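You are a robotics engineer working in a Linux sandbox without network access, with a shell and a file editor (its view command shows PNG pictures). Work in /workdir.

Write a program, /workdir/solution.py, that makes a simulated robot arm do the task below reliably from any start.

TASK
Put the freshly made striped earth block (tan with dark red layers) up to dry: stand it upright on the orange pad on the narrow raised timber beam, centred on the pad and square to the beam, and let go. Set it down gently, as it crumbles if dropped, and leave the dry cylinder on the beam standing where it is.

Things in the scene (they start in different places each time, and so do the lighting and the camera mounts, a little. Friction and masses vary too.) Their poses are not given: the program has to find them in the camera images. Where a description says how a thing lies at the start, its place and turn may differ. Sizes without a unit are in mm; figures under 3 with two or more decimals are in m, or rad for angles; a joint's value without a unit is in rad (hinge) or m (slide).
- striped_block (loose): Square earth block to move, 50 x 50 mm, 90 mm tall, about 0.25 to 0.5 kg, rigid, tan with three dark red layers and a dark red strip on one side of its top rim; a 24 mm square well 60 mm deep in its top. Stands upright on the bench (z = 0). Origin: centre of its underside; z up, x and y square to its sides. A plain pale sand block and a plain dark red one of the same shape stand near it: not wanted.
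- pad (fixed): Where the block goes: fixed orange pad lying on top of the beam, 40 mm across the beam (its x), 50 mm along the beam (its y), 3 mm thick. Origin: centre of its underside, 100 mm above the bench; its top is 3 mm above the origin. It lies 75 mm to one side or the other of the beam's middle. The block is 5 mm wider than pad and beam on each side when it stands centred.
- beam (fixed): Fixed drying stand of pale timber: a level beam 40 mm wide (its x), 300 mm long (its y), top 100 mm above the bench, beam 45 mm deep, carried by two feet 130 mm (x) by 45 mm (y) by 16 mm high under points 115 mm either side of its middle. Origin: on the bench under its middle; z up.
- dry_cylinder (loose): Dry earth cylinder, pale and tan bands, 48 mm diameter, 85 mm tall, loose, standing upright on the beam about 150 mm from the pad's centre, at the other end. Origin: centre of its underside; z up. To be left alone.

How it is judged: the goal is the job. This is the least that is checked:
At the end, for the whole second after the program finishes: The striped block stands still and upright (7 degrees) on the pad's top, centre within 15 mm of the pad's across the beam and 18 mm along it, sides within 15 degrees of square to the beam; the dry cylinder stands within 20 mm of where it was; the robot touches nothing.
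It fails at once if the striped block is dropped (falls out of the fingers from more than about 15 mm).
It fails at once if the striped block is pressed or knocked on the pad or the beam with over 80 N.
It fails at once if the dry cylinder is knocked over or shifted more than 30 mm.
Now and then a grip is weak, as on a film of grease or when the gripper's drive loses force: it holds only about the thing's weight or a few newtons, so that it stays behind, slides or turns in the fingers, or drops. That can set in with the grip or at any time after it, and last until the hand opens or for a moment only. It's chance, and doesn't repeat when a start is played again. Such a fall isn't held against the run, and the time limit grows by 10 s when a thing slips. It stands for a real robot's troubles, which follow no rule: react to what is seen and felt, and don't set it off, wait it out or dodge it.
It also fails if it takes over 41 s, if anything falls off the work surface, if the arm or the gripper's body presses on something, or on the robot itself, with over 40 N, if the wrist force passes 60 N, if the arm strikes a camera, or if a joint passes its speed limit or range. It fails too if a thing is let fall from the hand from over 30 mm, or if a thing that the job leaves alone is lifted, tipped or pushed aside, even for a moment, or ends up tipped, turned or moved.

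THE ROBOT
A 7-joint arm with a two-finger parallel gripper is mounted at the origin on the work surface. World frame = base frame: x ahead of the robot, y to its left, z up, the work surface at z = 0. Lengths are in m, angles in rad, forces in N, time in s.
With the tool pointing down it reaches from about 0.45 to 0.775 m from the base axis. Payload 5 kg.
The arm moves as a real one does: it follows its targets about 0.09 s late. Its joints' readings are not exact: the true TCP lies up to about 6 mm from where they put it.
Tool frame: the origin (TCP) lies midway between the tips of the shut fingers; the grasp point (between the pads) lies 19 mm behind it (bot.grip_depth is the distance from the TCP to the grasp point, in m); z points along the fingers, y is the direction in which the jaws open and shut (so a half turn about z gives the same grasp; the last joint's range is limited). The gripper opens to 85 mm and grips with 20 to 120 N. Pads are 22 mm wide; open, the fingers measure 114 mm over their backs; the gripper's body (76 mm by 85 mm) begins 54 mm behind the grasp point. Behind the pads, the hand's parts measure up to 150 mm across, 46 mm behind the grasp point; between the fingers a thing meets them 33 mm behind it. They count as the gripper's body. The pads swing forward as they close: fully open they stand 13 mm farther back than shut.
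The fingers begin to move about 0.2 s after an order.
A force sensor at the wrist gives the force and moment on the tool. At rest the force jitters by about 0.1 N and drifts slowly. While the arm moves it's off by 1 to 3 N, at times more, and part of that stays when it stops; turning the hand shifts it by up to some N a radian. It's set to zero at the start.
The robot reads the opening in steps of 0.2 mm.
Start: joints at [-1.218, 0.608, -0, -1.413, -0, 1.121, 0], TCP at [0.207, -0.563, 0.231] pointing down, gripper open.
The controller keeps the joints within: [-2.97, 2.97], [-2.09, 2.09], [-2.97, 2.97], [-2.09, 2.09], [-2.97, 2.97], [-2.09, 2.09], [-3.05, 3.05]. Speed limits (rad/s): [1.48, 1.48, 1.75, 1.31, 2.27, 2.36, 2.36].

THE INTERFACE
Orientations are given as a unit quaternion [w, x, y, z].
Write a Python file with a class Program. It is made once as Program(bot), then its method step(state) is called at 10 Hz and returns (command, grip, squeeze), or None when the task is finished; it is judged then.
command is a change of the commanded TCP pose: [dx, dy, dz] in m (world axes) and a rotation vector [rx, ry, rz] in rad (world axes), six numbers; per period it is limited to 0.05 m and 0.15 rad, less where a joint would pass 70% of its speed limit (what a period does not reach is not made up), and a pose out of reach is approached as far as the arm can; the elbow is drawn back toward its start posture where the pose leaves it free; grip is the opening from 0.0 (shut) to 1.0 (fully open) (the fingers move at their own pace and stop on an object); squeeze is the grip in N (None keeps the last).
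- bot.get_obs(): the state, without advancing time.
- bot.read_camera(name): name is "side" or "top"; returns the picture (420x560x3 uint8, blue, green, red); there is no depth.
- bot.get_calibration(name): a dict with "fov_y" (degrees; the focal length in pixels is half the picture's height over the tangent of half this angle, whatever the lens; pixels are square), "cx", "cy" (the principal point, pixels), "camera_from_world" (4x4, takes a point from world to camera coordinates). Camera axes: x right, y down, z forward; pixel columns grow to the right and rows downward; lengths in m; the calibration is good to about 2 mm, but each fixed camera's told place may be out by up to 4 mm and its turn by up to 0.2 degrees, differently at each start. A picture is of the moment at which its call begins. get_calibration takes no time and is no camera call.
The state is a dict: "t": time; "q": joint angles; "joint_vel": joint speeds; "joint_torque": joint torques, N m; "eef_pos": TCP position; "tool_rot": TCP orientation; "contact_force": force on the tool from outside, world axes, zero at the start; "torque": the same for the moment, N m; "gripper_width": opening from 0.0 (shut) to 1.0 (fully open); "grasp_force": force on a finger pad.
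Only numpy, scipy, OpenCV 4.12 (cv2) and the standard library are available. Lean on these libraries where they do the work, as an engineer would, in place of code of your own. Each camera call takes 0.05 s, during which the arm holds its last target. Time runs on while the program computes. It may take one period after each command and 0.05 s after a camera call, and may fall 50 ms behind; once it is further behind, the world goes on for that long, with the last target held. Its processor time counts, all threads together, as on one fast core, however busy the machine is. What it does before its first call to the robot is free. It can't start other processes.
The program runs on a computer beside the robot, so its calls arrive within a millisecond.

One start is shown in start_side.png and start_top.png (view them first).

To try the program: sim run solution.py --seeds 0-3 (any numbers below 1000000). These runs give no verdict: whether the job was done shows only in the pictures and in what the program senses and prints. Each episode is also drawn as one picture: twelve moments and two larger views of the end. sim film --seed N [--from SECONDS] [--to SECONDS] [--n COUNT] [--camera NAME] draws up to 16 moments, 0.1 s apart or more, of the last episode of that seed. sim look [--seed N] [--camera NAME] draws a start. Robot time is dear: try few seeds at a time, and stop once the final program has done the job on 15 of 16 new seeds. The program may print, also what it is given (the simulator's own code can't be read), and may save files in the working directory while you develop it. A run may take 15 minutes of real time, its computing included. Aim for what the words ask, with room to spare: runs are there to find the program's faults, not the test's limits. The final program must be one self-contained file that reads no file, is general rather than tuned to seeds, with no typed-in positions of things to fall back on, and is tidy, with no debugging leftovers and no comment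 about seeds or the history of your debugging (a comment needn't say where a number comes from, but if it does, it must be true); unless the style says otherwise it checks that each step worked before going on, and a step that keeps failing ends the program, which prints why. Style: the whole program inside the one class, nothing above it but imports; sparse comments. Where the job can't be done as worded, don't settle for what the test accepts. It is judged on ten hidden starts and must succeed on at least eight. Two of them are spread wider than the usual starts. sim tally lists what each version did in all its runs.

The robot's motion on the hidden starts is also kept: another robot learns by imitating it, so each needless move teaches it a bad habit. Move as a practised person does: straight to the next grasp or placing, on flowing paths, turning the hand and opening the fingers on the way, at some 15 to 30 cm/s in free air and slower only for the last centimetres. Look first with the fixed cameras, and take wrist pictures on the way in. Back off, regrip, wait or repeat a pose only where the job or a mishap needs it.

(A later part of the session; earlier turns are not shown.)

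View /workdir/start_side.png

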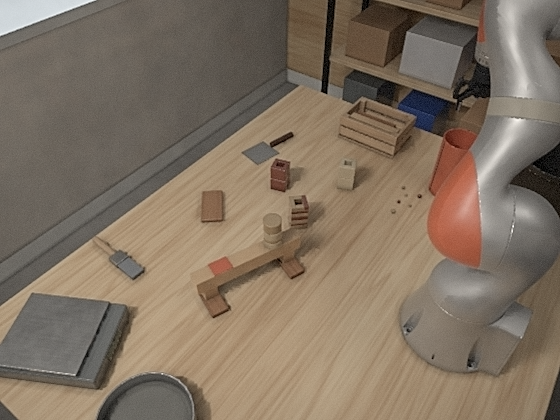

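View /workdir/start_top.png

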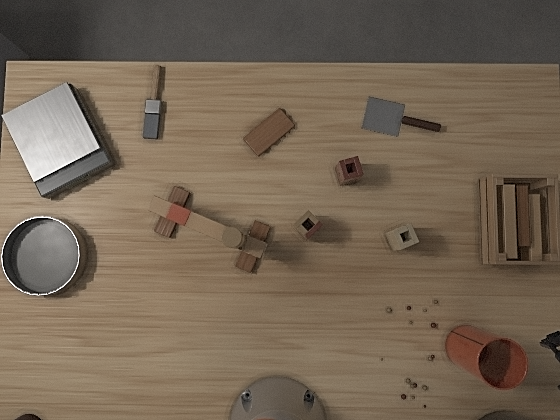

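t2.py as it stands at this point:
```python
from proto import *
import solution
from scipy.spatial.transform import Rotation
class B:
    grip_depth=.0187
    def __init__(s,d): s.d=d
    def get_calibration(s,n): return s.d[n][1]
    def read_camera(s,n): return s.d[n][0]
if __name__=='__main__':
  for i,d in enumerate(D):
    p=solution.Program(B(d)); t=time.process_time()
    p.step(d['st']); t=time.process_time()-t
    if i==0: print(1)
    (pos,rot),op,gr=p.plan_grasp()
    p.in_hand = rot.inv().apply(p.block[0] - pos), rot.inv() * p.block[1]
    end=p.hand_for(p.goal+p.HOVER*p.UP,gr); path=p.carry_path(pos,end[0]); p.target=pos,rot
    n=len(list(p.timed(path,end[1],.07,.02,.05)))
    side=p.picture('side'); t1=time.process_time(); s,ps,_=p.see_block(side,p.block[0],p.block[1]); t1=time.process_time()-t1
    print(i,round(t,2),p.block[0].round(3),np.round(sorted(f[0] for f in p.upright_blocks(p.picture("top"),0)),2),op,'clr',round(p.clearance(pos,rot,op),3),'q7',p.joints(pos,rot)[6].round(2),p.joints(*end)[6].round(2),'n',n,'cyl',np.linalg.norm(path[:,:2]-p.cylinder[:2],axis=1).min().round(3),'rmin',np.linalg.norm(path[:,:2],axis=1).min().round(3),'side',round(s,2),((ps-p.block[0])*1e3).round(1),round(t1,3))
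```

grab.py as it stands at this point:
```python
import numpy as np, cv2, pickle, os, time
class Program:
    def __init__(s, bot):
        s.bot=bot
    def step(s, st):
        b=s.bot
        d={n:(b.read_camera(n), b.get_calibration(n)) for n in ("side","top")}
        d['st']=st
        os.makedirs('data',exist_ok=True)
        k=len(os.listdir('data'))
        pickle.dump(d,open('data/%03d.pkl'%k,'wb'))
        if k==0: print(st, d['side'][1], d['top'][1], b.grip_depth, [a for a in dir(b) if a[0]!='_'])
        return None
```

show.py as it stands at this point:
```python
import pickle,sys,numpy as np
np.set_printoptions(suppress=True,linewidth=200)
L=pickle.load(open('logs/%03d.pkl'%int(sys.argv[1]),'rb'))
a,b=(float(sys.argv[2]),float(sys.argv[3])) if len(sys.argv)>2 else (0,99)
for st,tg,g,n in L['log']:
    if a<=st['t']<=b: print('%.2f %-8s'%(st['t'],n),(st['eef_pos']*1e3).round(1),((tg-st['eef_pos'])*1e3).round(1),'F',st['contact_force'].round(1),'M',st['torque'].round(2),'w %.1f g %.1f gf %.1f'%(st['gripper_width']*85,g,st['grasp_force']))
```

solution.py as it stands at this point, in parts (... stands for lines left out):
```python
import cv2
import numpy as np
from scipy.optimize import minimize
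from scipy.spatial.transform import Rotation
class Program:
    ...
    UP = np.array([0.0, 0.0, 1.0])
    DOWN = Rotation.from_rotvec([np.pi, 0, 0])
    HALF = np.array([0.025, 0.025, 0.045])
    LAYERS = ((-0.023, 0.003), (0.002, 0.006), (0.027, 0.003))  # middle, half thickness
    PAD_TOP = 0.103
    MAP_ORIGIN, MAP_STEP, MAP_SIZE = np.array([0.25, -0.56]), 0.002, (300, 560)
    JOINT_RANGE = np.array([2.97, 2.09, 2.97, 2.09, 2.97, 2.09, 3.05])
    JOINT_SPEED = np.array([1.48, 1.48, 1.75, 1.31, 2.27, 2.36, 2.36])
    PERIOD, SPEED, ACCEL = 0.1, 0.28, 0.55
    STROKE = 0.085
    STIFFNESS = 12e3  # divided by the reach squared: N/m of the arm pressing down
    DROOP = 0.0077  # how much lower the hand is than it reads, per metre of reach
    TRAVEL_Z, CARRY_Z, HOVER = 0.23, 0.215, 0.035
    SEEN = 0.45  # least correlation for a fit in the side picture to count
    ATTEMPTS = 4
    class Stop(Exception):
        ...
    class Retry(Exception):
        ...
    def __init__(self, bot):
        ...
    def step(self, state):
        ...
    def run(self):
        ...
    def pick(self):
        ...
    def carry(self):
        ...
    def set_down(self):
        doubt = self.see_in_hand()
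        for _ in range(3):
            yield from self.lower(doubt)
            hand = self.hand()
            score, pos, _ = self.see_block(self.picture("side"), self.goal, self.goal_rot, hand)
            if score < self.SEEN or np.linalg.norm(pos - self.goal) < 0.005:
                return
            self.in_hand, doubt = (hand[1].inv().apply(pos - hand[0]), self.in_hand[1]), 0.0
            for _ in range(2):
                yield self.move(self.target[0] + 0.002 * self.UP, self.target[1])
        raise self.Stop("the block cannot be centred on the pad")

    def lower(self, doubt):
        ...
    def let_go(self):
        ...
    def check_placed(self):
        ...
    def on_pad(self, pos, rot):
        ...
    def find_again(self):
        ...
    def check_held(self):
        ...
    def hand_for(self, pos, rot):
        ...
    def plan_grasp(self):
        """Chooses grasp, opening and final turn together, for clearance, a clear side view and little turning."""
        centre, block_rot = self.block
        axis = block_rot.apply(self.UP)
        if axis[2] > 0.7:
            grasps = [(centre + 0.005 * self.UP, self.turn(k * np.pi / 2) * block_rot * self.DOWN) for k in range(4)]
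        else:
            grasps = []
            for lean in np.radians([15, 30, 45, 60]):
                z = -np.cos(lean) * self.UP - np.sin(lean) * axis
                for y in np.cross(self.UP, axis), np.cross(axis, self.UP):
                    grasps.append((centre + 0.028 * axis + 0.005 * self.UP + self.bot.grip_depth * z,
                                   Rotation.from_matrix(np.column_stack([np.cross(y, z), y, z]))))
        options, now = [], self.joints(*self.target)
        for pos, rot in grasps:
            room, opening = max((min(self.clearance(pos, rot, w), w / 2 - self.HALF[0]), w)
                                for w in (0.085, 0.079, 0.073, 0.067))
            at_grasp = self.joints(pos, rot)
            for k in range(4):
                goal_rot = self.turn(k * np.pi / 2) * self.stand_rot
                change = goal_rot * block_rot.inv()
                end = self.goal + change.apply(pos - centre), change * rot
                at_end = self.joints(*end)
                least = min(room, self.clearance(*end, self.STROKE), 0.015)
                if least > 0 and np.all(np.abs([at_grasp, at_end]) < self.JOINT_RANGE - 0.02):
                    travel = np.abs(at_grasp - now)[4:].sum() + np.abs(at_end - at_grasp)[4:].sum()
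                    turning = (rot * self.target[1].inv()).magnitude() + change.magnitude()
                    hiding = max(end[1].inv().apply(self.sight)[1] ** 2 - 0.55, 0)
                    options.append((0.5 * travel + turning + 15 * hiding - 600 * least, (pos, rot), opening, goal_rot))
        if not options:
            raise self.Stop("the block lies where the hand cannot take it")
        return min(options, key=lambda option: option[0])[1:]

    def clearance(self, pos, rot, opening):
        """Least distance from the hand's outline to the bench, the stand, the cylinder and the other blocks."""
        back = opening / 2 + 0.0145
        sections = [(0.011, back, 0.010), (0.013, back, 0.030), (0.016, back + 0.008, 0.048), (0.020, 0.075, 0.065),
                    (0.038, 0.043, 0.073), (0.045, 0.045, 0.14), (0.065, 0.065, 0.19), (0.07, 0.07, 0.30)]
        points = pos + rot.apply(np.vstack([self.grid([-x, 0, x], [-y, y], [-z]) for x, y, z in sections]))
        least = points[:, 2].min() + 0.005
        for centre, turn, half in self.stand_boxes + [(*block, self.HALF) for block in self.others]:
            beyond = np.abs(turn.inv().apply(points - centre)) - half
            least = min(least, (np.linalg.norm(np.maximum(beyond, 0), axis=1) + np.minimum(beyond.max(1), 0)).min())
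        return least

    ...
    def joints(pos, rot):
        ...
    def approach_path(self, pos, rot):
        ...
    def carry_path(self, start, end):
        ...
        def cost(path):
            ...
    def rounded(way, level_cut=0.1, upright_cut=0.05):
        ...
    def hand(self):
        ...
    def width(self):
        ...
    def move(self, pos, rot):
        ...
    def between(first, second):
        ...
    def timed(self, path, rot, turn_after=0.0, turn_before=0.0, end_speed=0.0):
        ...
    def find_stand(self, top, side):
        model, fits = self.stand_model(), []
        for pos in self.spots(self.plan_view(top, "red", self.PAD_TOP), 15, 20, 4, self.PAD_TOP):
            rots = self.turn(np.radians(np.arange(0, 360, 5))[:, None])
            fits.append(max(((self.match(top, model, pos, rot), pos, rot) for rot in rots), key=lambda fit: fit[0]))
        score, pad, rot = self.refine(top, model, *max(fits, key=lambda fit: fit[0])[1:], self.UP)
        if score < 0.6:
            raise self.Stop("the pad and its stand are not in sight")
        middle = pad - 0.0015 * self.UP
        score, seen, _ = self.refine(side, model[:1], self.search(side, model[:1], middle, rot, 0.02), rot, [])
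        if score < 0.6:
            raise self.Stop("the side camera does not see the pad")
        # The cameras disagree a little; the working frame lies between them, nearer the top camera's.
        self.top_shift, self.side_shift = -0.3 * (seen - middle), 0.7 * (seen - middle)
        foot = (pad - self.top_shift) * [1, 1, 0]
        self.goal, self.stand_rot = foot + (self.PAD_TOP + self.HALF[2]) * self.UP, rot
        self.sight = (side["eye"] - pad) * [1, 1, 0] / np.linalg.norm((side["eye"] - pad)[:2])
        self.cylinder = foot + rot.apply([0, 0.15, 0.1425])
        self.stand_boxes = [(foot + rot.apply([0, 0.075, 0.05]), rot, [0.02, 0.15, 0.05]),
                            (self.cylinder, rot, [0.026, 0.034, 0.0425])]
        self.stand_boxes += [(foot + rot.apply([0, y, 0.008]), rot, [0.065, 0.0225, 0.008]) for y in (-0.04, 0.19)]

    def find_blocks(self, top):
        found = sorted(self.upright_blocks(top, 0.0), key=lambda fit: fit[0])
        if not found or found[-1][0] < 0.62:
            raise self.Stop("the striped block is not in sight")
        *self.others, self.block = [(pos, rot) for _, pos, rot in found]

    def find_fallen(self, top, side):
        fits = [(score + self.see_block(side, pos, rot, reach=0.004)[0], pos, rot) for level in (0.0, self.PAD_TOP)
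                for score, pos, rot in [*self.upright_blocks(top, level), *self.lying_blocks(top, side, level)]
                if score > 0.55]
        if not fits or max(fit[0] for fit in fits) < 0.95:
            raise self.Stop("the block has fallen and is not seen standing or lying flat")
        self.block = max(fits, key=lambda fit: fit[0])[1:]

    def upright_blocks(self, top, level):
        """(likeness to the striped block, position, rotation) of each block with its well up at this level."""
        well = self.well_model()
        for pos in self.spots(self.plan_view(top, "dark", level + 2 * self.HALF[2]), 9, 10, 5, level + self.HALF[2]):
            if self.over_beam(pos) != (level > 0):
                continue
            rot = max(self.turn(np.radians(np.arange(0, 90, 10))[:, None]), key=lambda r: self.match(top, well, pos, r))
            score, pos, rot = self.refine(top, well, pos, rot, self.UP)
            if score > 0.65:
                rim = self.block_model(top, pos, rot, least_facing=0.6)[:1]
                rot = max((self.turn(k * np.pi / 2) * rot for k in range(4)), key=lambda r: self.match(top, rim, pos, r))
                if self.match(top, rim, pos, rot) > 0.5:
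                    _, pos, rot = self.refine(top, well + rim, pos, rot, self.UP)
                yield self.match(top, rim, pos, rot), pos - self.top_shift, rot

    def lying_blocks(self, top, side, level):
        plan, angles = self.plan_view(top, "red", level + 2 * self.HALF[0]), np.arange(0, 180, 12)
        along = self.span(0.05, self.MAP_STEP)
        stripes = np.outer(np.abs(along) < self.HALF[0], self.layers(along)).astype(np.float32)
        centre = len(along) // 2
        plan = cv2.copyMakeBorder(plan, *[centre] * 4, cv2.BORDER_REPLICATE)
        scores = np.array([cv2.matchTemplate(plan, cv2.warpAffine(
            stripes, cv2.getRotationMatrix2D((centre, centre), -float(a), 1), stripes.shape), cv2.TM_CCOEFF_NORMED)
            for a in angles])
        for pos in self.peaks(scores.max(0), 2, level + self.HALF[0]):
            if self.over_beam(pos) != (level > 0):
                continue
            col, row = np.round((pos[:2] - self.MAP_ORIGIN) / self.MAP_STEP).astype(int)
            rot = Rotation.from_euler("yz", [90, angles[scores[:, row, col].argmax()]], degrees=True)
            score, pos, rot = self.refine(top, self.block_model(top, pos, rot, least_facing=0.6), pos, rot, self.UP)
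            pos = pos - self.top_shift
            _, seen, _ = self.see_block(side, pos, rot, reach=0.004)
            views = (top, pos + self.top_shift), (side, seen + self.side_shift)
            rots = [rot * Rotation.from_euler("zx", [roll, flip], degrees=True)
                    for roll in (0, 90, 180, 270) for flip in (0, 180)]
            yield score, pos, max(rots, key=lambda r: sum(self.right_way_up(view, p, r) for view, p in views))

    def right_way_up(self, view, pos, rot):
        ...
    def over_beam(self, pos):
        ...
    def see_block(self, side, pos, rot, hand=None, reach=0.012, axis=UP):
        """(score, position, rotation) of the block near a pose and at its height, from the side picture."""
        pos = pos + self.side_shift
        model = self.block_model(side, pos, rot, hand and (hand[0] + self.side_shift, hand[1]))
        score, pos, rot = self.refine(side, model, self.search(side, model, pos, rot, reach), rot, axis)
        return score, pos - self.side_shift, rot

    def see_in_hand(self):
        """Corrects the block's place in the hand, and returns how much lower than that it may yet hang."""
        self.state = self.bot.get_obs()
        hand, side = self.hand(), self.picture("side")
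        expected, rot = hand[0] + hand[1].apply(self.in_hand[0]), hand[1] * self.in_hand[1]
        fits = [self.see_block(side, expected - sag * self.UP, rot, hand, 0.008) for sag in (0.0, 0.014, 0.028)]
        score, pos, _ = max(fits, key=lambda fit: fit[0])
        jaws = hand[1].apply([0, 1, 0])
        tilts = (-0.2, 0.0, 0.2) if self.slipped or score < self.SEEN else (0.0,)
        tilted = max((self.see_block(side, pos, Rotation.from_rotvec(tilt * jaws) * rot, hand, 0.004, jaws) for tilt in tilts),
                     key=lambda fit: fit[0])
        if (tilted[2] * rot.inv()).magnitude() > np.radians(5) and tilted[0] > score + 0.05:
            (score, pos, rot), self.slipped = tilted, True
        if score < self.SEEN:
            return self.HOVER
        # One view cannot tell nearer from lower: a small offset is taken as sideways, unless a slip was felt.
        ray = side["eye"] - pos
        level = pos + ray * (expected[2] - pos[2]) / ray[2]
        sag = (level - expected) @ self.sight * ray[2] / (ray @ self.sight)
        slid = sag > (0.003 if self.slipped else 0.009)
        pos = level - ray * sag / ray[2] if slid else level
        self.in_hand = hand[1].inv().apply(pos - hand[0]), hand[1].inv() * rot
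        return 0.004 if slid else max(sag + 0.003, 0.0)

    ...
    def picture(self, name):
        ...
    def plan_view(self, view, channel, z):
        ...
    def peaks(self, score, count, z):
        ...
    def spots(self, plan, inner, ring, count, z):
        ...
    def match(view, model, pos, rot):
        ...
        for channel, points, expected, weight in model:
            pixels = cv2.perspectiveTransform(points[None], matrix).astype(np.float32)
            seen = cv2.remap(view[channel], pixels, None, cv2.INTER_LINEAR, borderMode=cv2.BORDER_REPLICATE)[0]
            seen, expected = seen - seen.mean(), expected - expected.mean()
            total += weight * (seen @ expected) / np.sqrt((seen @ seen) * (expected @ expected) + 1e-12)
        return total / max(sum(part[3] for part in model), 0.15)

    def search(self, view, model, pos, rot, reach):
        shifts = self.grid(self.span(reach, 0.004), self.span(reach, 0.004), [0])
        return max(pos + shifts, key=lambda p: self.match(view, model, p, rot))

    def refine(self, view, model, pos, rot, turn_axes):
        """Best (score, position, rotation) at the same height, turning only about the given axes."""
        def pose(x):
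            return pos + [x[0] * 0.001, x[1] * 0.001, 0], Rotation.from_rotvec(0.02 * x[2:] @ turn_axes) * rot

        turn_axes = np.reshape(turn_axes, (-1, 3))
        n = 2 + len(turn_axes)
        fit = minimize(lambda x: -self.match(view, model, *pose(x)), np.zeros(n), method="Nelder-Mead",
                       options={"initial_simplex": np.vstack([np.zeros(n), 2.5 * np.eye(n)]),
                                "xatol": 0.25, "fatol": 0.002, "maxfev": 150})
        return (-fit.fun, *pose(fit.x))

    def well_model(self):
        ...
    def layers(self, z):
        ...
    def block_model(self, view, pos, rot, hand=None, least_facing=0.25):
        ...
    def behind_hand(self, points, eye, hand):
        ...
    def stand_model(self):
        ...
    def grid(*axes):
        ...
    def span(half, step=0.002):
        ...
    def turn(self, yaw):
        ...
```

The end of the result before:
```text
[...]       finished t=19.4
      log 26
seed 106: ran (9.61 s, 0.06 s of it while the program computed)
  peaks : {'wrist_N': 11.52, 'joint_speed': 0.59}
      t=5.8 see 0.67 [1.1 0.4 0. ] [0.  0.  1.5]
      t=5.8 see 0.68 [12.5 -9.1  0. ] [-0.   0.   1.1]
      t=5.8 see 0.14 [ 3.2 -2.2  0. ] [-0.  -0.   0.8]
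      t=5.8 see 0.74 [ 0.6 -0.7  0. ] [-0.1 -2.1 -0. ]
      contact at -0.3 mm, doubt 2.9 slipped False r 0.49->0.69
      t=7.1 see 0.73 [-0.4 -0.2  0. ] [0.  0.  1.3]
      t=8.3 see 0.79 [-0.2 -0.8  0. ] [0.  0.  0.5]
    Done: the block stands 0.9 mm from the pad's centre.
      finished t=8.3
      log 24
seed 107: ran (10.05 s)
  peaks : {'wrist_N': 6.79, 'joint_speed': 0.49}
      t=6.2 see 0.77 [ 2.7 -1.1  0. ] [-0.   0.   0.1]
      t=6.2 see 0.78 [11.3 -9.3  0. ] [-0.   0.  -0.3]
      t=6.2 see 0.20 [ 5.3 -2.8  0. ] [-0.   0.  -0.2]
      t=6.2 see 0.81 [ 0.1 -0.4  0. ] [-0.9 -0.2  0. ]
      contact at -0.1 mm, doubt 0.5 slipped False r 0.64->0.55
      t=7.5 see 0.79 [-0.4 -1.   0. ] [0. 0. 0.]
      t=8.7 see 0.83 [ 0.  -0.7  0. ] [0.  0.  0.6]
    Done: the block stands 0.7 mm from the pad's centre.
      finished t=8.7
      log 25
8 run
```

```bash
cd /workdir; cat > t8.py <<'E'
from t2 import *
L=pickle.load(open('logs/023.pkl','rb'))
p=solution.Program(None); p.bot=B(None); top,side=L['pics'][0][2],L['pics'][1][2]; p.state=L['pics'][0][3]; p.target=p.hand()
p.find_stand(top,side); print([(round(s,2),q.round(3)) for s,q,r in p.upright_blocks(top,0)],p.goal,np.linalg.norm(p.goal[:2])); p.find_blocks(top)
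for k in range(4):
    r=p.turn(k*np.pi/2)*p.block[1]*p.DOWN; print(p.clearance(p.block[0]+[0,0,.005],r,.085),p.joints(p.block[0]+[0,0,.005],r).round(2),p.joints(p.goal+[0,0,.005],r).round(2))
a=cv2.cvtColor(np.clip(np.exp(-top['dark'])*1.3,0,255).astype(np.uint8),8)
L=pickle.load(open('logs/026.pkl','rb')); p.side_shift=L['side_shift']
f=L['fits'][4]; v=min((x for x in L['pics'] if x[1]=='side'),key=lambda x:abs(x[0]-f[0]))[2]
pos,rot,hand=f[1]+p.side_shift,f[2],f[4][0]; m=p.block_model(v,pos,rot,(hand[0]+p.side_shift,hand[1]))
for dx in range(-12,16,4): print([round(float(p.match(v,m,pos+[dx*1e-3,dy*1e-3,0],rot)),2) for dy in range(-12,16,4)])
pr=lambda P:cv2.perspectiveTransform(np.atleast_2d(P)[None],v['matrix'])[0]
c=pr(pos)[0].astype(int)-[35,35]; out=[a]
for im in ((v['red']+.1)*400,np.exp(-v['dark'])*1.3):
    b=cv2.cvtColor(cv2.resize(np.clip(im,0,255).astype(np.uint8)[c[1]:c[1]+70,c[0]:c[0]+70],None,fx=6,fy=6,interpolation=cv2.INTER_CUBIC),8); out.append(b)
b=out[1].copy()
for x in m:
    if x[0]=='red':
        for u,e in zip(pr(rot.apply(x[1])+pos),x[2]): cv2.circle(b,tuple(((u-c+.5)*6).astype(int).tolist()),1,(200,int(e*190),0),-1)
cv2.imwrite('z.png',np.hstack(out+[b]))
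E
python3 t8.py
```

View /workdir/z.png

```text
[(np.float64(-0.14), array([ 0.638, -0.193,  0.045])), (np.float64(0.94), array([ 0.419, -0.   ,  0.045])), (np.float64(0.42), array([ 0.421, -0.308,  0.045]))] [0.55389557 0.27536814 0.148     ] 0.6185692510725268
0.05089977070106116 [-0.    0.6  -0.   -2.07  0.    0.47 -1.15] [ 0.46  0.74  0.   -1.41  0.    1.   -0.69]
0.016489649054882413 [-0.    0.6  -0.   -2.07  0.    0.47 -2.72] [ 0.46  0.74  0.   -1.41  0.    1.   -2.26]
0.05089977070106116 [-0.    0.6  -0.   -2.07  0.    0.47  1.99] [ 0.46  0.74  0.   -1.41  0.    1.    2.45]
0.01648964905488239 [-0.    0.6  -0.   -2.07 -0.    0.47  0.42] [ 0.46  0.74  0.   -1.41 -0.    1.    0.88]
[-0.09, -0.09, -0.04, -0.02, -0.06, 0.01, 0.16]
[-0.07, -0.09, -0.1, -0.12, -0.23, -0.12, -0.0]
[0.43, 0.41, 0.4, 0.43, 0.3, 0.33, 0.31]
[0.41, 0.39, 0.42, 0.58, 0.48, 0.47, 0.48]
[-0.24, -0.33, -0.27, -0.09, -0.16, -0.12, -0.03]
[-0.07, -0.2, -0.21, -0.13, -0.21, -0.18, -0.09]
[0.6, 0.46, 0.41, 0.47, 0.37, 0.3, 0.27]
```

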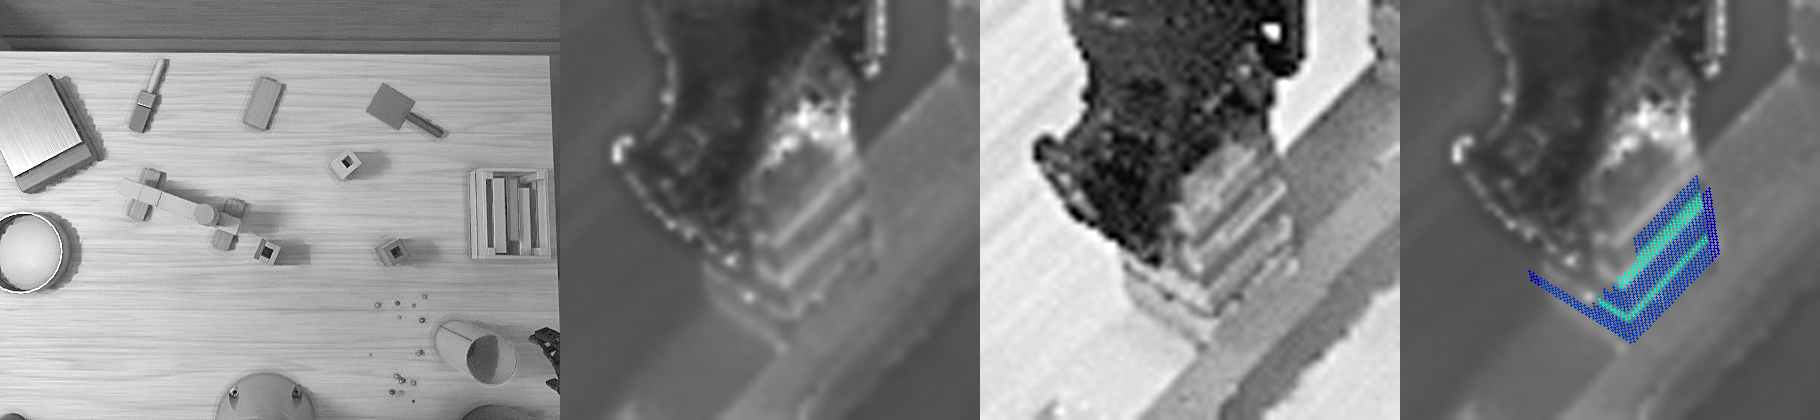

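```bash
cd /workdir; cat > ed5.py <<'E'
exec(open('ed.py').read().split('rep("0.1,')[0])
between("        centre, block_rot = self.block","    def clearance",'''        (centre, block_rot), now, options = self.block, self.joints(*self.target), []
        for pos, rot, awkwardness in self.grasps():
            room, opening = max((min(self.clearance(pos, rot, w), w / 2 - self.HALF[0]), w)
                                for w in (0.085, 0.079, 0.073, 0.067))
            at_grasp = self.joints(pos, rot)
            for k in range(4):
                goal_rot = self.turn(k * np.pi / 2) * self.stand_rot
                change = goal_rot * block_rot.inv()
                end = self.goal + change.apply(pos - centre), change * rot
                at_end = self.joints(*end)
                joint_room = (self.JOINT_RANGE - np.abs([at_grasp, at_end])).min()
                least = min(room, self.clearance(*end, self.STROKE), 0.015) if joint_room > 0.01 else 0.0
                if least > 0:
                    turning = (rot * self.target[1].inv()).magnitude() + change.magnitude()
                    turning += 0.5 * (np.abs(at_grasp - now) + np.abs(at_end - at_grasp))[4:].sum()
                    hiding = max(end[1].inv().apply(self.sight)[1] ** 2 - 0.55, 0)
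                    cost = turning + awkwardness + 15 * hiding - 600 * least + 200 * max(0.05 - joint_room, 0)
                    options.append((cost, (pos, rot), opening, goal_rot))
        if not options:
            raise self.Stop("the block is where the hand cannot take it")
        return min(options, key=lambda option: option[0])[1:]

    def grasps(self):
        """Grasps near the block's top end; the hand leans for a lying block or at the edge of its reach."""
        centre, rot = self.block
        axis = rot.apply(self.UP)
        if axis[2] > 0.7:
            for k in range(4):
                for lean in 0.0, -0.2, 0.2:
                    hand = rot * Rotation.from_euler("ZY", [k * np.pi / 2, lean]) * self.DOWN
                    point = centre + (0.024 + 0.02 * abs(lean)) * self.UP
                    yield point + hand.apply([0, 0, self.bot.grip_depth]), hand, 20 * abs(lean)
        else:
            for lean in np.radians([15, 30, 45, 60]):
                z = -np.cos(lean) * self.UP - np.sin(lean) * axis
                for y in np.cross(self.UP, axis), np.cross(axis, self.UP):
                    hand = Rotation.from_matrix(np.column_stack([np.cross(y, z), y, z]))
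                    yield centre + 0.028 * axis + 0.005 * self.UP + self.bot.grip_depth * z, hand, 0.0

''')
rep('''            score, pos, _ = self.see_block(self.picture("side"), self.goal, self.goal_rot, hand)
''','''            pos = hand[0] + hand[1].apply(self.in_hand[0])
            pos += self.unsure * (self.goal[2] - pos[2]) / self.unsure[2]
            score, pos, _ = self.see_block(self.picture("side"), pos, self.goal_rot, hand, 0.006)
''')
rep('''        if score < self.SEEN:
            return self.HOVER
''','''        self.unsure = self.UP
        if score < self.SEEN:
            return self.HOVER
''')
rep('''        ray = side["eye"] - pos
''','''        self.unsure = ray = side["eye"] - pos
''')
rep("rot, hand, 0.008) for sag in (0.0, 0.014, 0.028)]","rot, hand, reach)\n                for sag, reach in ((0.0, 0.012), (0.015, 0.009), (0.03, 0.009))]")
rep("hand, 0.004, jaws) for tilt in tilts),\n                     key","hand, 0.003, jaws)\n                      for tilt in tilts), key")
s=s.replace("reach=0.004","reach=0.006")
between("    def search(","    def refine",'''    def search(self, view, model, pos, rot, reach):
        """The best place on a grid; nearer ones are preferred, as the layers also match one step up or down."""
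        shifts = self.grid(self.span(reach, 0.003), self.span(reach, 0.003), [0])
        return pos + max(shifts, key=lambda d: self.match(view, model, pos + d, rot) - 0.15 * (d @ d) / (0.01 * reach + 1e-4))

''')
rep("0.15 * (d @ d) / (0.01 * reach + 1e-4))","600 * d @ d)")
rep('''method="Nelder-Mead",
''','''method="Nelder-Mead",
                       bounds=[(-6, 6)] * 2 + [(-15, 15)] * (n - 2),
''')
rep("self.search(side, model[:1], middle, rot, 0.02)","self.search(side, model[:1], middle, rot, 0.018)")
open('solution.py','w').write(s)
E
python3 ed5.py; cat > t9.py <<'E'
from t2 import *
rng=np.random.default_rng(0); p=solution.Program(None)
class Bot:
    grip_depth=.0187
    def get_obs(s): return p.state
p.bot=Bot(); import os
for k in range(2,len(os.listdir('logs'))):
    L=pickle.load(open('logs/%03d.pkl'%k,'rb'))
    p.picture=lambda n:v; p.state=L['pics'][0][3]; p.target=p.hand()
    p.find_stand(L['pics'][0][2],L['pics'][1][2]); p.find_blocks(L['pics'][0][2]); t=time.process_time(); g=p.plan_grasp(); t=time.process_time()-t
    out='%d shift %.1f lean %.2f r %.3f t %.2f'%(k,1e3*np.linalg.norm(p.side_shift-L['side_shift']),np.hypot(*g[0][1].apply(p.UP)[:2]),np.hypot(*p.block[0][:2]),t)
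    F=[f for f in L['fits'] if len(f[4])==2]
    if F:
        tt,pos,rot,r,a=F[0]; x=min((x for x in L['pics'] if x[1]=='side'),key=lambda x:abs(x[0]-tt)); v=x[2]; p.state=x[3]; h=p.hand(); errs=[]; ray=v['eye']-r[1]; ray/=np.linalg.norm(ray); T=[]
        for j in range(12):
            d=np.r_[rng.uniform(-.008,.008,2),[0,0,.012,.025][j%4]]; p.slipped=False
            p.in_hand=h[1].inv().apply(r[1]+d-h[0]),h[1].inv()*rot
            t=time.process_time(); db=p.see_in_hand(); T.append(time.process_time()-t); e=h[0]+h[1].apply(p.in_hand[0])-r[1]
            errs.append(int(round(1e3*np.linalg.norm(e-ray*(e@ray)))) if db<.03 else -1)
        out+=' %s %.2f'%(errs,np.mean(T))
    print(out)
E
python3 t9.py; python3 t2.py | cut -c1-150
```

```text
2 shift 0.1 lean 0.00 r 0.561 t 0.08 [0, 1, 1, 1, 0, 1, 0, 17, 0, 0, 1, 1] 0.10
3 shift 0.1 lean 0.00 r 0.561 t 0.09 [1, 1, 1, 0, 1, 1, 0, 1, 1, 1, 1, 1] 0.07
4 shift 0.3 lean 0.00 r 0.585 t 0.10 [0, 1, 1, 0, 1, 1, 1, 0, 0, 0, 1, 0] 0.13
5 shift 0.1 lean 0.00 r 0.707 t 0.08 [0, 0, 0, 0, 1, 1, 0, 0, 0, 0, 0, 0] 0.12
6 shift 0.1 lean 0.00 r 0.593 t 0.07 [0, 0, 1, 0, 0, 0, 1, 0, 1, 1, 0, 34] 0.10
7 shift 0.1 lean 0.00 r 0.717 t 0.07 [0, 0, 1, 0, 1, 0, 0, 2, 0, 1, 0, 0] 0.10
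8 shift 0.1 lean 0.00 r 0.717 t 0.07 [0, 0, 0, 0, 0, 0, 1, 0, 0, 0, 0, 0] 0.10
9 shift 0.1 lean 0.00 r 0.461 t 0.08 [1, 1, 1, 1, 1, 1, 1, 1, 0, 0, 1, 1] 0.08
10 shift 0.0 lean 0.00 r 0.687 t 0.10 [1, 1, 0, 0, 1, 1, 1, 0, 1, 0, 0, 0] 0.08
11 shift 0.1 lean 0.00 r 0.510 t 0.10 [0, 0, 1, 0, 0, 0, 0, 0, 1, 1, 0, 0] 0.09
12 shift 0.7 lean 0.00 r 0.462 t 0.09 [0, 1, 1, 1, 1, 1, 1, 1, 1, 1, 1, 0] 0.07
13 shift 0.1 lean 0.00 r 0.444 t 0.07 [0, 0, 1, 0, 0, 1, 1, 0, 0, 0, 0, 1] 0.07
14 shift 0.1 lean 0.00 r 0.537 t 0.07 [0, 0, 1, 0, 0, 0, 1, 0, 1, 1, 1, 0] 0.07
15 shift 0.1 lean 0.00 r 0.517 t 0.07 [1, 1, 0, 0, 1, 0, 0, 0, 1, 0, 1, 0] 0.09
16 shift 0.2 lean 0.00 r 0.562 t 0.08 [0, 0, 0, 1, 0, 0, 0, 0, 0, 0, 0, 0] 0.13
17 shift 0.0 lean 0.00 r 0.634 t 0.09 [1, 1, 0, 0, 1, 1, 0, 0, 0, 1, 0, 0] 0.08
18 shift 2.9 lean 0.00 r 0.524 t 0.07 [3, 3, 16, 16, 3, 16, 16, 16, 3, 3, 16, 16] 0.07
19 shift 0.1 lean 0.00 r 0.575 t 0.07 [0, 0, 0, 0, 0, 1, 0, 0, 0, 0, 0, 0] 0.10
20 shift 0.1 lean 0.00 r 0.635 t 0.09 [0, 0, 0, 0, 0, 0, 0, 0, 0, 0, 0, 0] 0.11
21 shift 0.0 lean 0.00 r 0.436 t 0.06 [0, 0, 0, 0, 0, 0, 0, 0, 0, 0, 0, 0] 0.11
22 shift 0.3 lean 0.00 r 0.459 t 0.07 [1, 1, 1, 0, 1, 1, 1, 1, 3, 0, 1, 1] 0.07
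23 shift 0.0 lean 0.20 r 0.419 t 0.07
24 shift 0.0 lean 0.00 r 0.494 t 0.06 [0, 0, 0, 0, 0, 0, 0, 0, 0, 0, 0, 0] 0.08
25 shift 0.1 lean 0.00 r 0.636 t 0.10 [0, 0, 1, 1, 0, 0, 1, 2, 0, 0, 0, 1] 0.12
26 shift 0.1 lean 0.00 r 0.668 t 0.09 [1, 1, 1, 15, 1, 0, 0, 2, 1, 1, 0, 0] 0.10
1
0 0.25 [ 0.475 -0.189  0.045] [-0.2   0.4   0.97] 0.085 clr 0.056 q7 0.59 0.75 n 28 cyl 0.107 rmin 0.511 side 0.85 [ 2.3 -1.   0. ] 0.031
1 0.24 [ 0.527 -0.255  0.045] [-0.26  0.36  0.43  0.93] 0.085 clr 0.025 q7 -0.45 0.28 n 27 cyl 0.15 rmin 0.55 side 0.6 [ 1.5 -3.8  0. ] 0.044
2 0.25 [ 0.656 -0.263  0.045] [-0.09  0.37  0.93] 0.085 clr 0.065 q7 -0.4 0.45 n 24 cyl 0.15 rmin 0.433 side 0.75 [-0.3 -0.5  0. ] 0.042
3 0.24 [ 0.553 -0.091  0.045] [-0.12  0.32  0.64  0.96] 0.085 clr 0.065 q7 1.5 1.45 n 21 cyl 0.15 rmin 0.561 side 0.67 [0.6 1.  0. ] 0.037
4 0.24 [ 0.53  -0.185  0.045] [-0.05  0.33  0.95] 0.085 clr 0.034 q7 -0.55 0.74 n 25 cyl 0.108 rmin 0.561 side 0.76 [ 1.6 -0.4  0. ] 0.028
5 0.19 [ 0.533 -0.258  0.045] [-0.22  0.39  0.94] 0.085 clr 0.04 q7 -1.12 0.5 n 25 cyl 0.15 rmin 0.543 side 0.77 [ 0.6 -2.1  0. ] 0.023
6 0.22 [ 0.704 -0.134  0.045] [-0.28  0.38  0.96] 0.085 clr 0.065 q7 1.52 1.82 n 23 cyl 0.15 rmin 0.434 side 0.83 [-0.5 -3.5  0. ] 0.037
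7 0.26 [ 0.46  -0.038  0.045] [-0.26  0.36  0.93] 0.085 clr 0.04 q7 0.43 0.6 n 23 cyl 0.109 rmin 0.461 side 0.78 [ 2.1 -2.5  0. ] 0.036
8 0.22 [ 0.51  -0.01   0.045] [-0.19  0.33  0.94] 0.085 clr 0.065 q7 1.75 1.92 n 24 cyl 0.103 rmin 0.441 side 0.82 [ 3.1 -1.6  0. ] 0.064
9 0.3 [ 0.656 -0.205  0.045] [-0.1   0.41  0.96] 0.085 clr 0.065 q7 0.54 1.96 n 32 cyl 0.101 rmin 0.586 side 0.82 [2.7 5.1 0. ] 0.042
10 0.26 [ 0.422 -0.188  0.045] [-0.19  0.36  0.94] 0.085 clr 0.065 q7 -0.33 0.77 n 30 cyl 0.105 rmin 0.462 side 0.76 [ 2.7 -0.7  0. ] 0.052
11 0.27 [ 0.431 -0.109  0.045] [-0.26  0.32  0.9 ] 0.085 clr 0.065 q7 0.8 0.83 n 26 cyl 0.107 rmin 0.444 side 0.86 [ 0.5 -3.1  0. ] 0.027
12 0.18 [ 0.528 -0.102  0.045] [-0.09  0.4   0.98] 0.085 clr 0.041 q7 0.09 0.84 n 27 cyl 0.107 rmin 0.537 side 0.69 [ 1.3 -0.8  0. ] 0.034
13 0.17 [ 0.446 -0.262  0.045] [-0.25  0.38  0.96] 0.085 clr 0.054 q7 0.72 0.62 n 26 cyl 0.15 rmin 0.455 side 0.83 [-1.1 -0.2  0. ] 0.024
14 0.23 [ 0.383 -0.411  0.045] [-0.19  0.4   0.94] 0.085 clr 0.065 q7 0.66 1.37 n 30 cyl 0.15 rmin 0.525 side 0.87 [1.1 0.6 0. ] 0.033
15 0.22 [ 0.621 -0.13   0.045] [-0.24  0.36  0.93] 0.085 clr 0.034 q7 1.26 0.84 n 25 cyl 0.113 rmin 0.634 side 0.78 [-0.8 -0.4  0. ] 0.046
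```

```bash
cd /workdir; cat > ed6.py <<'E'
exec(open('ed.py').read().split('rep("0.1,')[0])
between("    def search(","    def refine",'''    def search(self, view, model, pos, rot, reach, pull=0.0):
        """The best place on a grid; pull favours near ones."""
        shifts = self.grid(self.span(reach, 0.003), self.span(reach, 0.003), [0])
        return pos + max(shifts, key=lambda d: self.match(view, model, pos + d, rot) - pull * d @ d)

''')
rep("def refine(self, view, model, pos, rot, turn_axes):","def refine(self, view, model, pos, rot, turn_axes, reach=0.015):")
rep("[(-6, 6)] * 2","[(-1000 * reach, 1000 * reach)] * 2")
rep("""        score, pos, rot = self.refine(side, model, self.search(side, model, pos, rot, reach), rot, axis)
""","""        # The layers also match one step up or down, so the fit is kept near the expected place.
        score, pos, rot = self.refine(side, model, self.search(side, model, pos, rot, reach, 600.0), rot, axis, 0.006)
""")
between("            if score > 0.65:","    def lying_blocks",'''            rim = self.block_model(top, pos, rot, least_facing=0.6)
            rot = max((self.turn(k * np.pi / 2) * rot for k in range(4)), key=lambda r: self.match(top, rim, pos, r))
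            if score > 0.5 and self.match(top, rim, pos, rot) > 0.5:
                _, pos, rot = self.refine(top, well + rim, pos, rot, self.UP)
            likeness = self.match(top, rim, pos, rot)
            if score > (0.5 if likeness > 0.8 else 0.7):
                yield likeness, pos - self.top_shift, rot

''')
rep("found[-1][0] < 0.62","found[-1][0] < 0.7")
open('solution.py','w').write(s)
E
python3 ed6.py; python3 t9.py | tail -11; sim run grab.py --seeds 200-223 | grep -c ran; python3 t2.py | tail -24| cut -c1-150
```

```text
16 shift 0.2 lean 0.00 r 0.562 t 0.09 [0, 0, 0, 1, 0, 0, 0, 0, 0, 0, 0, 0] 0.11
17 shift 0.1 lean 0.00 r 0.634 t 0.06 [1, 1, 0, 0, 1, 1, 0, 0, 0, 1, 0, 0] 0.05
18 shift 0.1 lean 0.00 r 0.525 t 0.08 [1, 1, 15, 15, 2, 15, 15, 15, 1, 1, 15, 15] 0.08
19 shift 0.1 lean 0.00 r 0.575 t 0.07 [0, 0, 0, 0, 0, 1, 0, 0, 0, 0, 0, 0] 0.08
20 shift 0.1 lean 0.00 r 0.635 t 0.05 [0, 0, 0, 0, 0, 0, 0, 0, 0, 0, 0, 0] 0.07
21 shift 0.0 lean 0.00 r 0.436 t 0.05 [0, 0, 0, 0, 0, 0, 0, 0, 0, 0, 0, 0] 0.05
22 shift 0.3 lean 0.00 r 0.459 t 0.07 [1, 1, 1, 0, 1, 1, 1, 1, 3, 0, 1, 1] 0.06
23 shift 0.0 lean 0.20 r 0.419 t 0.06
24 shift 0.0 lean 0.00 r 0.494 t 0.07 [0, 0, 0, 0, 0, 0, 0, 0, 0, 0, 0, 0] 0.08
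25 shift 0.1 lean 0.00 r 0.636 t 0.05 [0, 0, 1, 1, 0, 0, 1, 1, 0, 0, 0, 1] 0.07
26 shift 0.1 lean 0.00 r 0.668 t 0.05 [1, 1, 1, 15, 1, 0, 0, 2, 1, 1, 0, 0] 0.04
24
11 0.19 [ 0.431 -0.109  0.045] [-0.26  0.32  0.9 ] 0.085 clr 0.065 q7 0.8 0.83 n 26 cyl 0.107 rmin 0.444 side 0.86 [ 0.5 -3.1  0. ] 0.024
12 0.19 [ 0.528 -0.102  0.045] [-0.09  0.4   0.98] 0.085 clr 0.041 q7 0.09 0.84 n 27 cyl 0.107 rmin 0.537 side 0.69 [ 1.3 -0.8  0. ] 0.029
13 0.18 [ 0.446 -0.262  0.045] [-0.25  0.38  0.96] 0.085 clr 0.054 q7 0.72 0.62 n 26 cyl 0.15 rmin 0.455 side 0.83 [-0.7 -0.4  0. ] 0.016
14 0.14 [ 0.383 -0.411  0.045] [-0.19  0.4   0.94] 0.085 clr 0.065 q7 0.66 1.37 n 30 cyl 0.15 rmin 0.525 side 0.87 [1.1 0.6 0. ] 0.018
15 0.2 [ 0.621 -0.13   0.045] [-0.24  0.36  0.93] 0.085 clr 0.034 q7 1.26 0.84 n 25 cyl 0.113 rmin 0.634 side 0.78 [-0.8 -0.4  0. ] 0.025
16 0.18 [ 0.373 -0.205  0.045] [-0.24  0.37  0.96] 0.085 clr 0.065 q7 1.14 1.53 n 22 cyl 0.15 rmin 0.426 side 0.78 [-0.4  0.3  0. ] 0.043
17 0.23 [ 0.529 -0.153  0.045] [-0.19  0.37  0.95] 0.085 clr 0.06 q7 0.31 0.11 n 21 cyl 0.15 rmin 0.551 side 0.79 [ 1.1 -0.7  0. ] 0.042
18 0.17 [ 0.376 -0.223  0.045] [-0.21  0.38  0.97] 0.073 clr 0.013 q7 0.44 0.4 n 21 cyl 0.15 rmin 0.436 side 0.86 [-0.6  0.4  0. ] 0.027
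19 0.21 [0.544 0.003 0.045] [-0.18  0.33  0.93] 0.085 clr 0.041 q7 0.6 0.53 n 17 cyl 0.15 rmin 0.544 side 0.87 [-1.3 -1.8  0. ] 0.025
20 0.24 [ 0.472 -0.256  0.045] [-0.12  0.35  0.97] 0.085 clr 0.039 q7 0.43 0.7 n 34 cyl 0.107 rmin 0.453 side 0.78 [-1.  -0.3  0. ] 0.028
21 0.15 [ 0.471 -0.353  0.045] [-0.22  0.32  0.95] 0.085 clr 0.065 q7 -0.39 0.5 n 30 cyl 0.15 rmin 0.521 side 0.82 [-2.2 -4.9  0. ] 0.03
22 0.16 [ 0.377 -0.223  0.045] [0.12 0.4  0.96] 0.085 clr 0.032 q7 -0.04 0.84 n 31 cyl 0.101 rmin 0.438 side 0.8 [0.3 0.6 0. ] 0.025
23 0.16 [ 0.396 -0.409  0.045] [-0.2   0.44  0.89] 0.085 clr 0.065 q7 0.24 0.42 n 38 cyl 0.104 rmin 0.538 side 0.83 [1.8 2.2 0. ] 0.02
24 0.16 [ 0.525 -0.254  0.045] [-0.14  0.39  0.96] 0.085 clr 0.062 q7 -0.02 0.66 n 36 cyl 0.107 rmin 0.569 side 0.74 [ 2.6 -3.6  0. ] 0.043
25 0.22 [ 0.645 -0.127  0.045] [-0.24  0.39  0.96] 0.085 clr 0.042 q7 1.25 1.69 n 20 cyl 0.15 rmin 0.476 side 0.79 [ 1. -2.  0.] 0.028
26 0.2 [ 0.455 -0.327  0.045] [-0.17  0.29  0.96] 0.085 clr 0.065 q7 0.03 0.51 n 39 cyl 0.104 rmin 0.55 side 0.83 [ 0.5 -4.7  0. ] 0.033
27 0.15 [ 0.57  -0.249  0.045] [-0.23  0.32  0.94] 0.085 clr 0.026 q7 0.3 0.91 n 28 cyl 0.104 rmin 0.546 side 0.79 [ 0.1 -1.7  0. ] 0.012
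28 0.2 [ 0.553 -0.06   0.045] [-0.2   0.34  0.96] 0.085 clr 0.065 q7 1.54 1.87 n 26 cyl 0.103 rmin 0.556 side 0.76 [1.8 1.2 0. ] 0.026
29 0.15 [ 0.612 -0.15   0.045] [-0.27  0.32  0.97] 0.085 clr 0.065 q7 -0.07 0.68 n 28 cyl 0.114 rmin 0.531 side 0.73 [-2.7 -1.8  0. ] 0.027
30 0.13 [ 0.598 -0.24   0.045] [-0.04  0.46  0.93] 0.085 clr 0.065 q7 0.99 1.45 n 24 cyl 0.15 rmin 0.604 side 0.8 [-0.  -1.9  0. ] 0.032
31 0.18 [ 0.453 -0.239  0.045] [-0.23  0.39  0.97] 0.085 clr 0.062 q7 1.18 1.64 n 29 cyl 0.106 rmin 0.506 side 0.77 [-0.3  0.1  0. ] 0.04
32 0.19 [ 0.526 -0.123  0.045] [-0.25  0.34  0.95] 0.085 clr 0.046 q7 -0.04 0.19 n 21 cyl 0.15 rmin 0.54 side 0.71 [ 0.3 -1.7  0. ] 0.061
33 0.2 [ 0.588 -0.104  0.045] [-0.19  0.36  0.96] 0.085 clr 0.033 q7 0.27 0.47 n 29 cyl 0.108 rmin 0.597 side 0.79 [ 1.8 -3.7  0. ] 0.04
Giving up: the pad and its stand are not in sight
Traceback (most recent call last):
  File "/workdir/t2.py", line 14, in <module>
    (pos,rot),op,gr=p.plan_grasp()
                    ~~~~~~~~~~~~^^
  File "/workdir/solution.py", line 201, in plan_grasp
    (centre, block_rot), now, options = self.block, self.joints(*self.target), []
                                        ^^^^^^^^^^
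AttributeError: 'Program' object has no attribute 'block'
```

```bash
cd /workdir; cat > t10.py <<'E'
from t2 import *
ims=[]
for i,d in enumerate(D):
    p=solution.Program(B(d)); top=p.picture('top'); m=p.stand_model(); o=[]
    for pos in p.spots(p.plan_view(top,'red',.103),15,20,6,.103):
        r=max(p.turn(np.radians(np.arange(0,360,5))[:,None]),key=lambda r:p.match(top,m,pos,r)); f=p.refine(top,m,pos,r,p.UP)
        o.append((round(float(p.match(top,m,pos,r)),2),round(float(f[0]),2),int(1e3*np.linalg.norm(f[1]-pos))))
    print(i,o)
cv2.imwrite('z.png',np.hstack([D[34]['top'][0],D[34]['side'][0],cv2.cvtColor(np.clip((solution.Program(B(D[34])).picture('top')['red']+.1)*400,0,255).astype(np.uint8),8)]))
E
python3 t10.py
```

View /workdir/z.png

```text
0 [(0.78, 0.86, 4), (0.4, 0.41, 2), (0.33, 0.34, 1), (0.48, 0.51, 3), (0.42, 0.43, 2), (0.21, 0.22, 5)]
1 [(0.78, 0.81, 2), (0.41, 0.44, 4), (0.35, 0.36, 1), (0.24, 0.32, 21), (0.4, 0.41, 3), (0.32, 0.4, 8)]
2 [(0.74, 0.89, 5), (0.4, 0.43, 4), (0.35, 0.39, 4), (0.47, 0.5, 2), (0.45, 0.48, 2), (0.25, 0.34, 21)]
3 [(0.38, 0.38, 1), (0.69, 0.77, 4), (0.35, 0.4, 6), (0.24, 0.32, 21), (0.47, 0.5, 7), (0.48, 0.53, 4)]
4 [(0.37, 0.38, 2), (0.75, 0.87, 6), (0.41, 0.44, 2), (0.18, 0.29, 19), (0.47, 0.51, 3), (0.41, 0.52, 7)]
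5 [(0.66, 0.81, 6), (0.43, 0.47, 3), (0.22, 0.29, 21), (0.35, 0.36, 1), (0.33, 0.38, 4), (0.31, 0.41, 8)]
6 [(0.84, 0.85, 1), (0.3, 0.31, 3), (0.4, 0.42, 4), (0.38, 0.4, 1), (0.37, 0.49, 8), (0.49, 0.54, 6)]
7 [(0.77, 0.83, 3), (0.41, 0.42, 1), (0.43, 0.44, 2), (0.22, 0.31, 21), (0.45, 0.48, 2), (0.4, 0.42, 2)]
8 [(0.77, 0.82, 3), (0.37, 0.39, 4), (0.39, 0.4, 6), (0.23, 0.34, 17), (0.48, 0.49, 1), (0.39, 0.42, 3)]
9 [(0.4, 0.42, 6), (0.78, 0.83, 3), (0.4, 0.47, 7), (0.36, 0.43, 5), (0.36, 0.42, 6), (0.25, 0.31, 21)]
10 [(0.78, 0.84, 3), (0.44, 0.49, 6), (0.24, 0.32, 21), (0.36, 0.48, 8), (0.37, 0.41, 4), (0.48, 0.5, 4)]
11 [(0.41, 0.45, 6), (0.79, 0.8, 2), (0.44, 0.47, 3), (0.19, 0.29, 21), (0.45, 0.49, 3), (0.35, 0.36, 3)]
12 [(0.4, 0.44, 3), (0.75, 0.82, 3), (0.41, 0.46, 2), (0.34, 0.42, 9), (0.44, 0.46, 3), (0.25, 0.32, 21)]
13 [(0.75, 0.83, 4), (0.41, 0.5, 5), (0.26, 0.31, 16), (0.37, 0.37, 0), (0.34, 0.49, 11), (0.34, 0.41, 7)]
14 [(0.78, 0.78, 0), (0.47, 0.49, 3), (0.23, 0.29, 21), (0.39, 0.41, 3), (0.3, 0.35, 8), (0.31, 0.33, 4)]
15 [(0.78, 0.82, 4), (0.44, 0.49, 6), (0.22, 0.3, 21), (0.36, 0.4, 5), (0.52, 0.53, 1), (0.43, 0.46, 4)]
16 [(0.39, 0.41, 5), (0.83, 0.86, 2), (0.36, 0.38, 2), (0.22, 0.32, 21), (0.38, 0.43, 6), (0.32, 0.33, 2)]
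17 [(0.67, 0.75, 4), (0.45, 0.49, 4), (0.36, 0.36, 2), (0.45, 0.49, 3), (0.29, 0.33, 17), (0.46, 0.47, 3)]
18 [(0.82, 0.87, 1), (0.41, 0.41, 0), (0.23, 0.31, 17), (0.38, 0.4, 4), (0.41, 0.5, 6), (0.34, 0.39, 6)]
19 [(0.77, 0.87, 4), (0.46, 0.49, 3), (0.4, 0.41, 1), (0.45, 0.48, 3), (0.25, 0.35, 17), (0.44, 0.52, 7)]
20 [(0.37, 0.41, 4), (0.77, 0.87, 4), (0.37, 0.38, 2), (0.45, 0.48, 3), (0.23, 0.32, 21), (0.41, 0.5, 8)]
21 [(0.84, 0.88, 2), (0.41, 0.43, 4), (0.34, 0.39, 7), (0.33, 0.34, 1), (0.21, 0.3, 21), (0.45, 0.52, 6)]
22 [(0.79, 0.84, 3), (0.38, 0.38, 1), (0.43, 0.45, 2), (0.24, 0.33, 21), (0.43, 0.44, 1), (0.39, 0.46, 6)]
23 [(0.41, 0.42, 1), (0.69, 0.8, 6), (0.24, 0.24, 3), (0.39, 0.43, 5), (0.42, 0.45, 3), (0.31, 0.37, 4)]
24 [(0.41, 0.43, 3), (0.67, 0.83, 5), (0.34, 0.4, 6), (0.34, 0.54, 10), (0.26, 0.36, 21), (0.49, 0.52, 4)]
25 [(0.71, 0.83, 5), (0.46, 0.47, 0), (0.36, 0.38, 1), (0.22, 0.33, 18), (0.28, 0.44, 7), (0.35, 0.43, 8)]
26 [(0.36, 0.43, 7), (0.2, 0.32, 19), (0.6, 0.78, 8), (0.35, 0.48, 7), (0.37, 0.37, 1), (0.39, 0.44, 6)]
27 [(0.71, 0.86, 6), (0.44, 0.47, 3), (0.33, 0.37, 3), (0.4, 0.4, 2), (0.22, 0.32, 21), (0.4, 0.42, 4)]
28 [(0.74, 0.83, 4), (0.42, 0.5, 4), (0.24, 0.3, 21), (0.41, 0.43, 4), (0.38, 0.41, 5), (0.4, 0.4, 0)]
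29 [(0.71, 0.86, 6), (0.25, 0.33, 18), (0.44, 0.46, 2), (0.48, 0.55, 7), (0.36, 0.44, 8), (0.47, 0.48, 2)]
30 [(0.71, 0.77, 3), (0.2, 0.3, 21), (0.39, 0.41, 2), (0.35, 0.36, 5), (0.3, 0.33, 7), (0.37, 0.4, 4)]
31 [(0.46, 0.46, 0), (0.55, 0.7, 6), (0.23, 0.3, 21), (0.38, 0.41, 4), (0.42, 0.46, 6), (0.34, 0.36, 5)]
32 [(0.67, 0.81, 5), (0.45, 0.46, 3), (0.34, 0.35, 2), (0.25, 0.34, 17), (0.42, 0.45, 2), (0.36, 0.41, 7)]
33 [(0.43, 0.46, 3), (0.64, 0.77, 4), (0.4, 0.44, 5), (0.37, 0.47, 6), (0.21, 0.26, 21), (0.35, 0.4, 6)]
34 [(0.37, 0.4, 5), (0.5, 0.55, 9), (0.31, 0.35, 6), (0.24, 0.32, 21), (0.36, 0.41, 6), (0.41, 0.48, 4)]
35 [(0.67, 0.82, 6), (0.4, 0.43, 2), (0.42, 0.48, 5), (0.42, 0.45, 5), (0.39, 0.41, 7), (0.2, 0.21, 1)]
36 [(0.59, 0.77, 7), (0.43, 0.46, 5), (0.23, 0.3, 21), (0.36, 0.39, 4), (0.41, 0.45, 5), (0.41, 0.45, 3)]
37 [(0.77, 0.88, 4), (0.21, 0.29, 21), (0.39, 0.41, 4), (0.45, 0.47, 2), (0.37, 0.37, 1), (0.36, 0.48, 7)]
38 [(0.38, 0.41, 4), (0.62, 0.81, 11), (0.35, 0.38, 4), (0.48, 0.5, 3), (0.4, 0.44, 4), (0.24, 0.34, 21)]
39 [(0.79, 0.88, 4), (0.4, 0.44, 8), (0.22, 0.26, 21), (0.4, 0.43, 3), (0.43, 0.44, 4), (0.37, 0.46, 11)]
```

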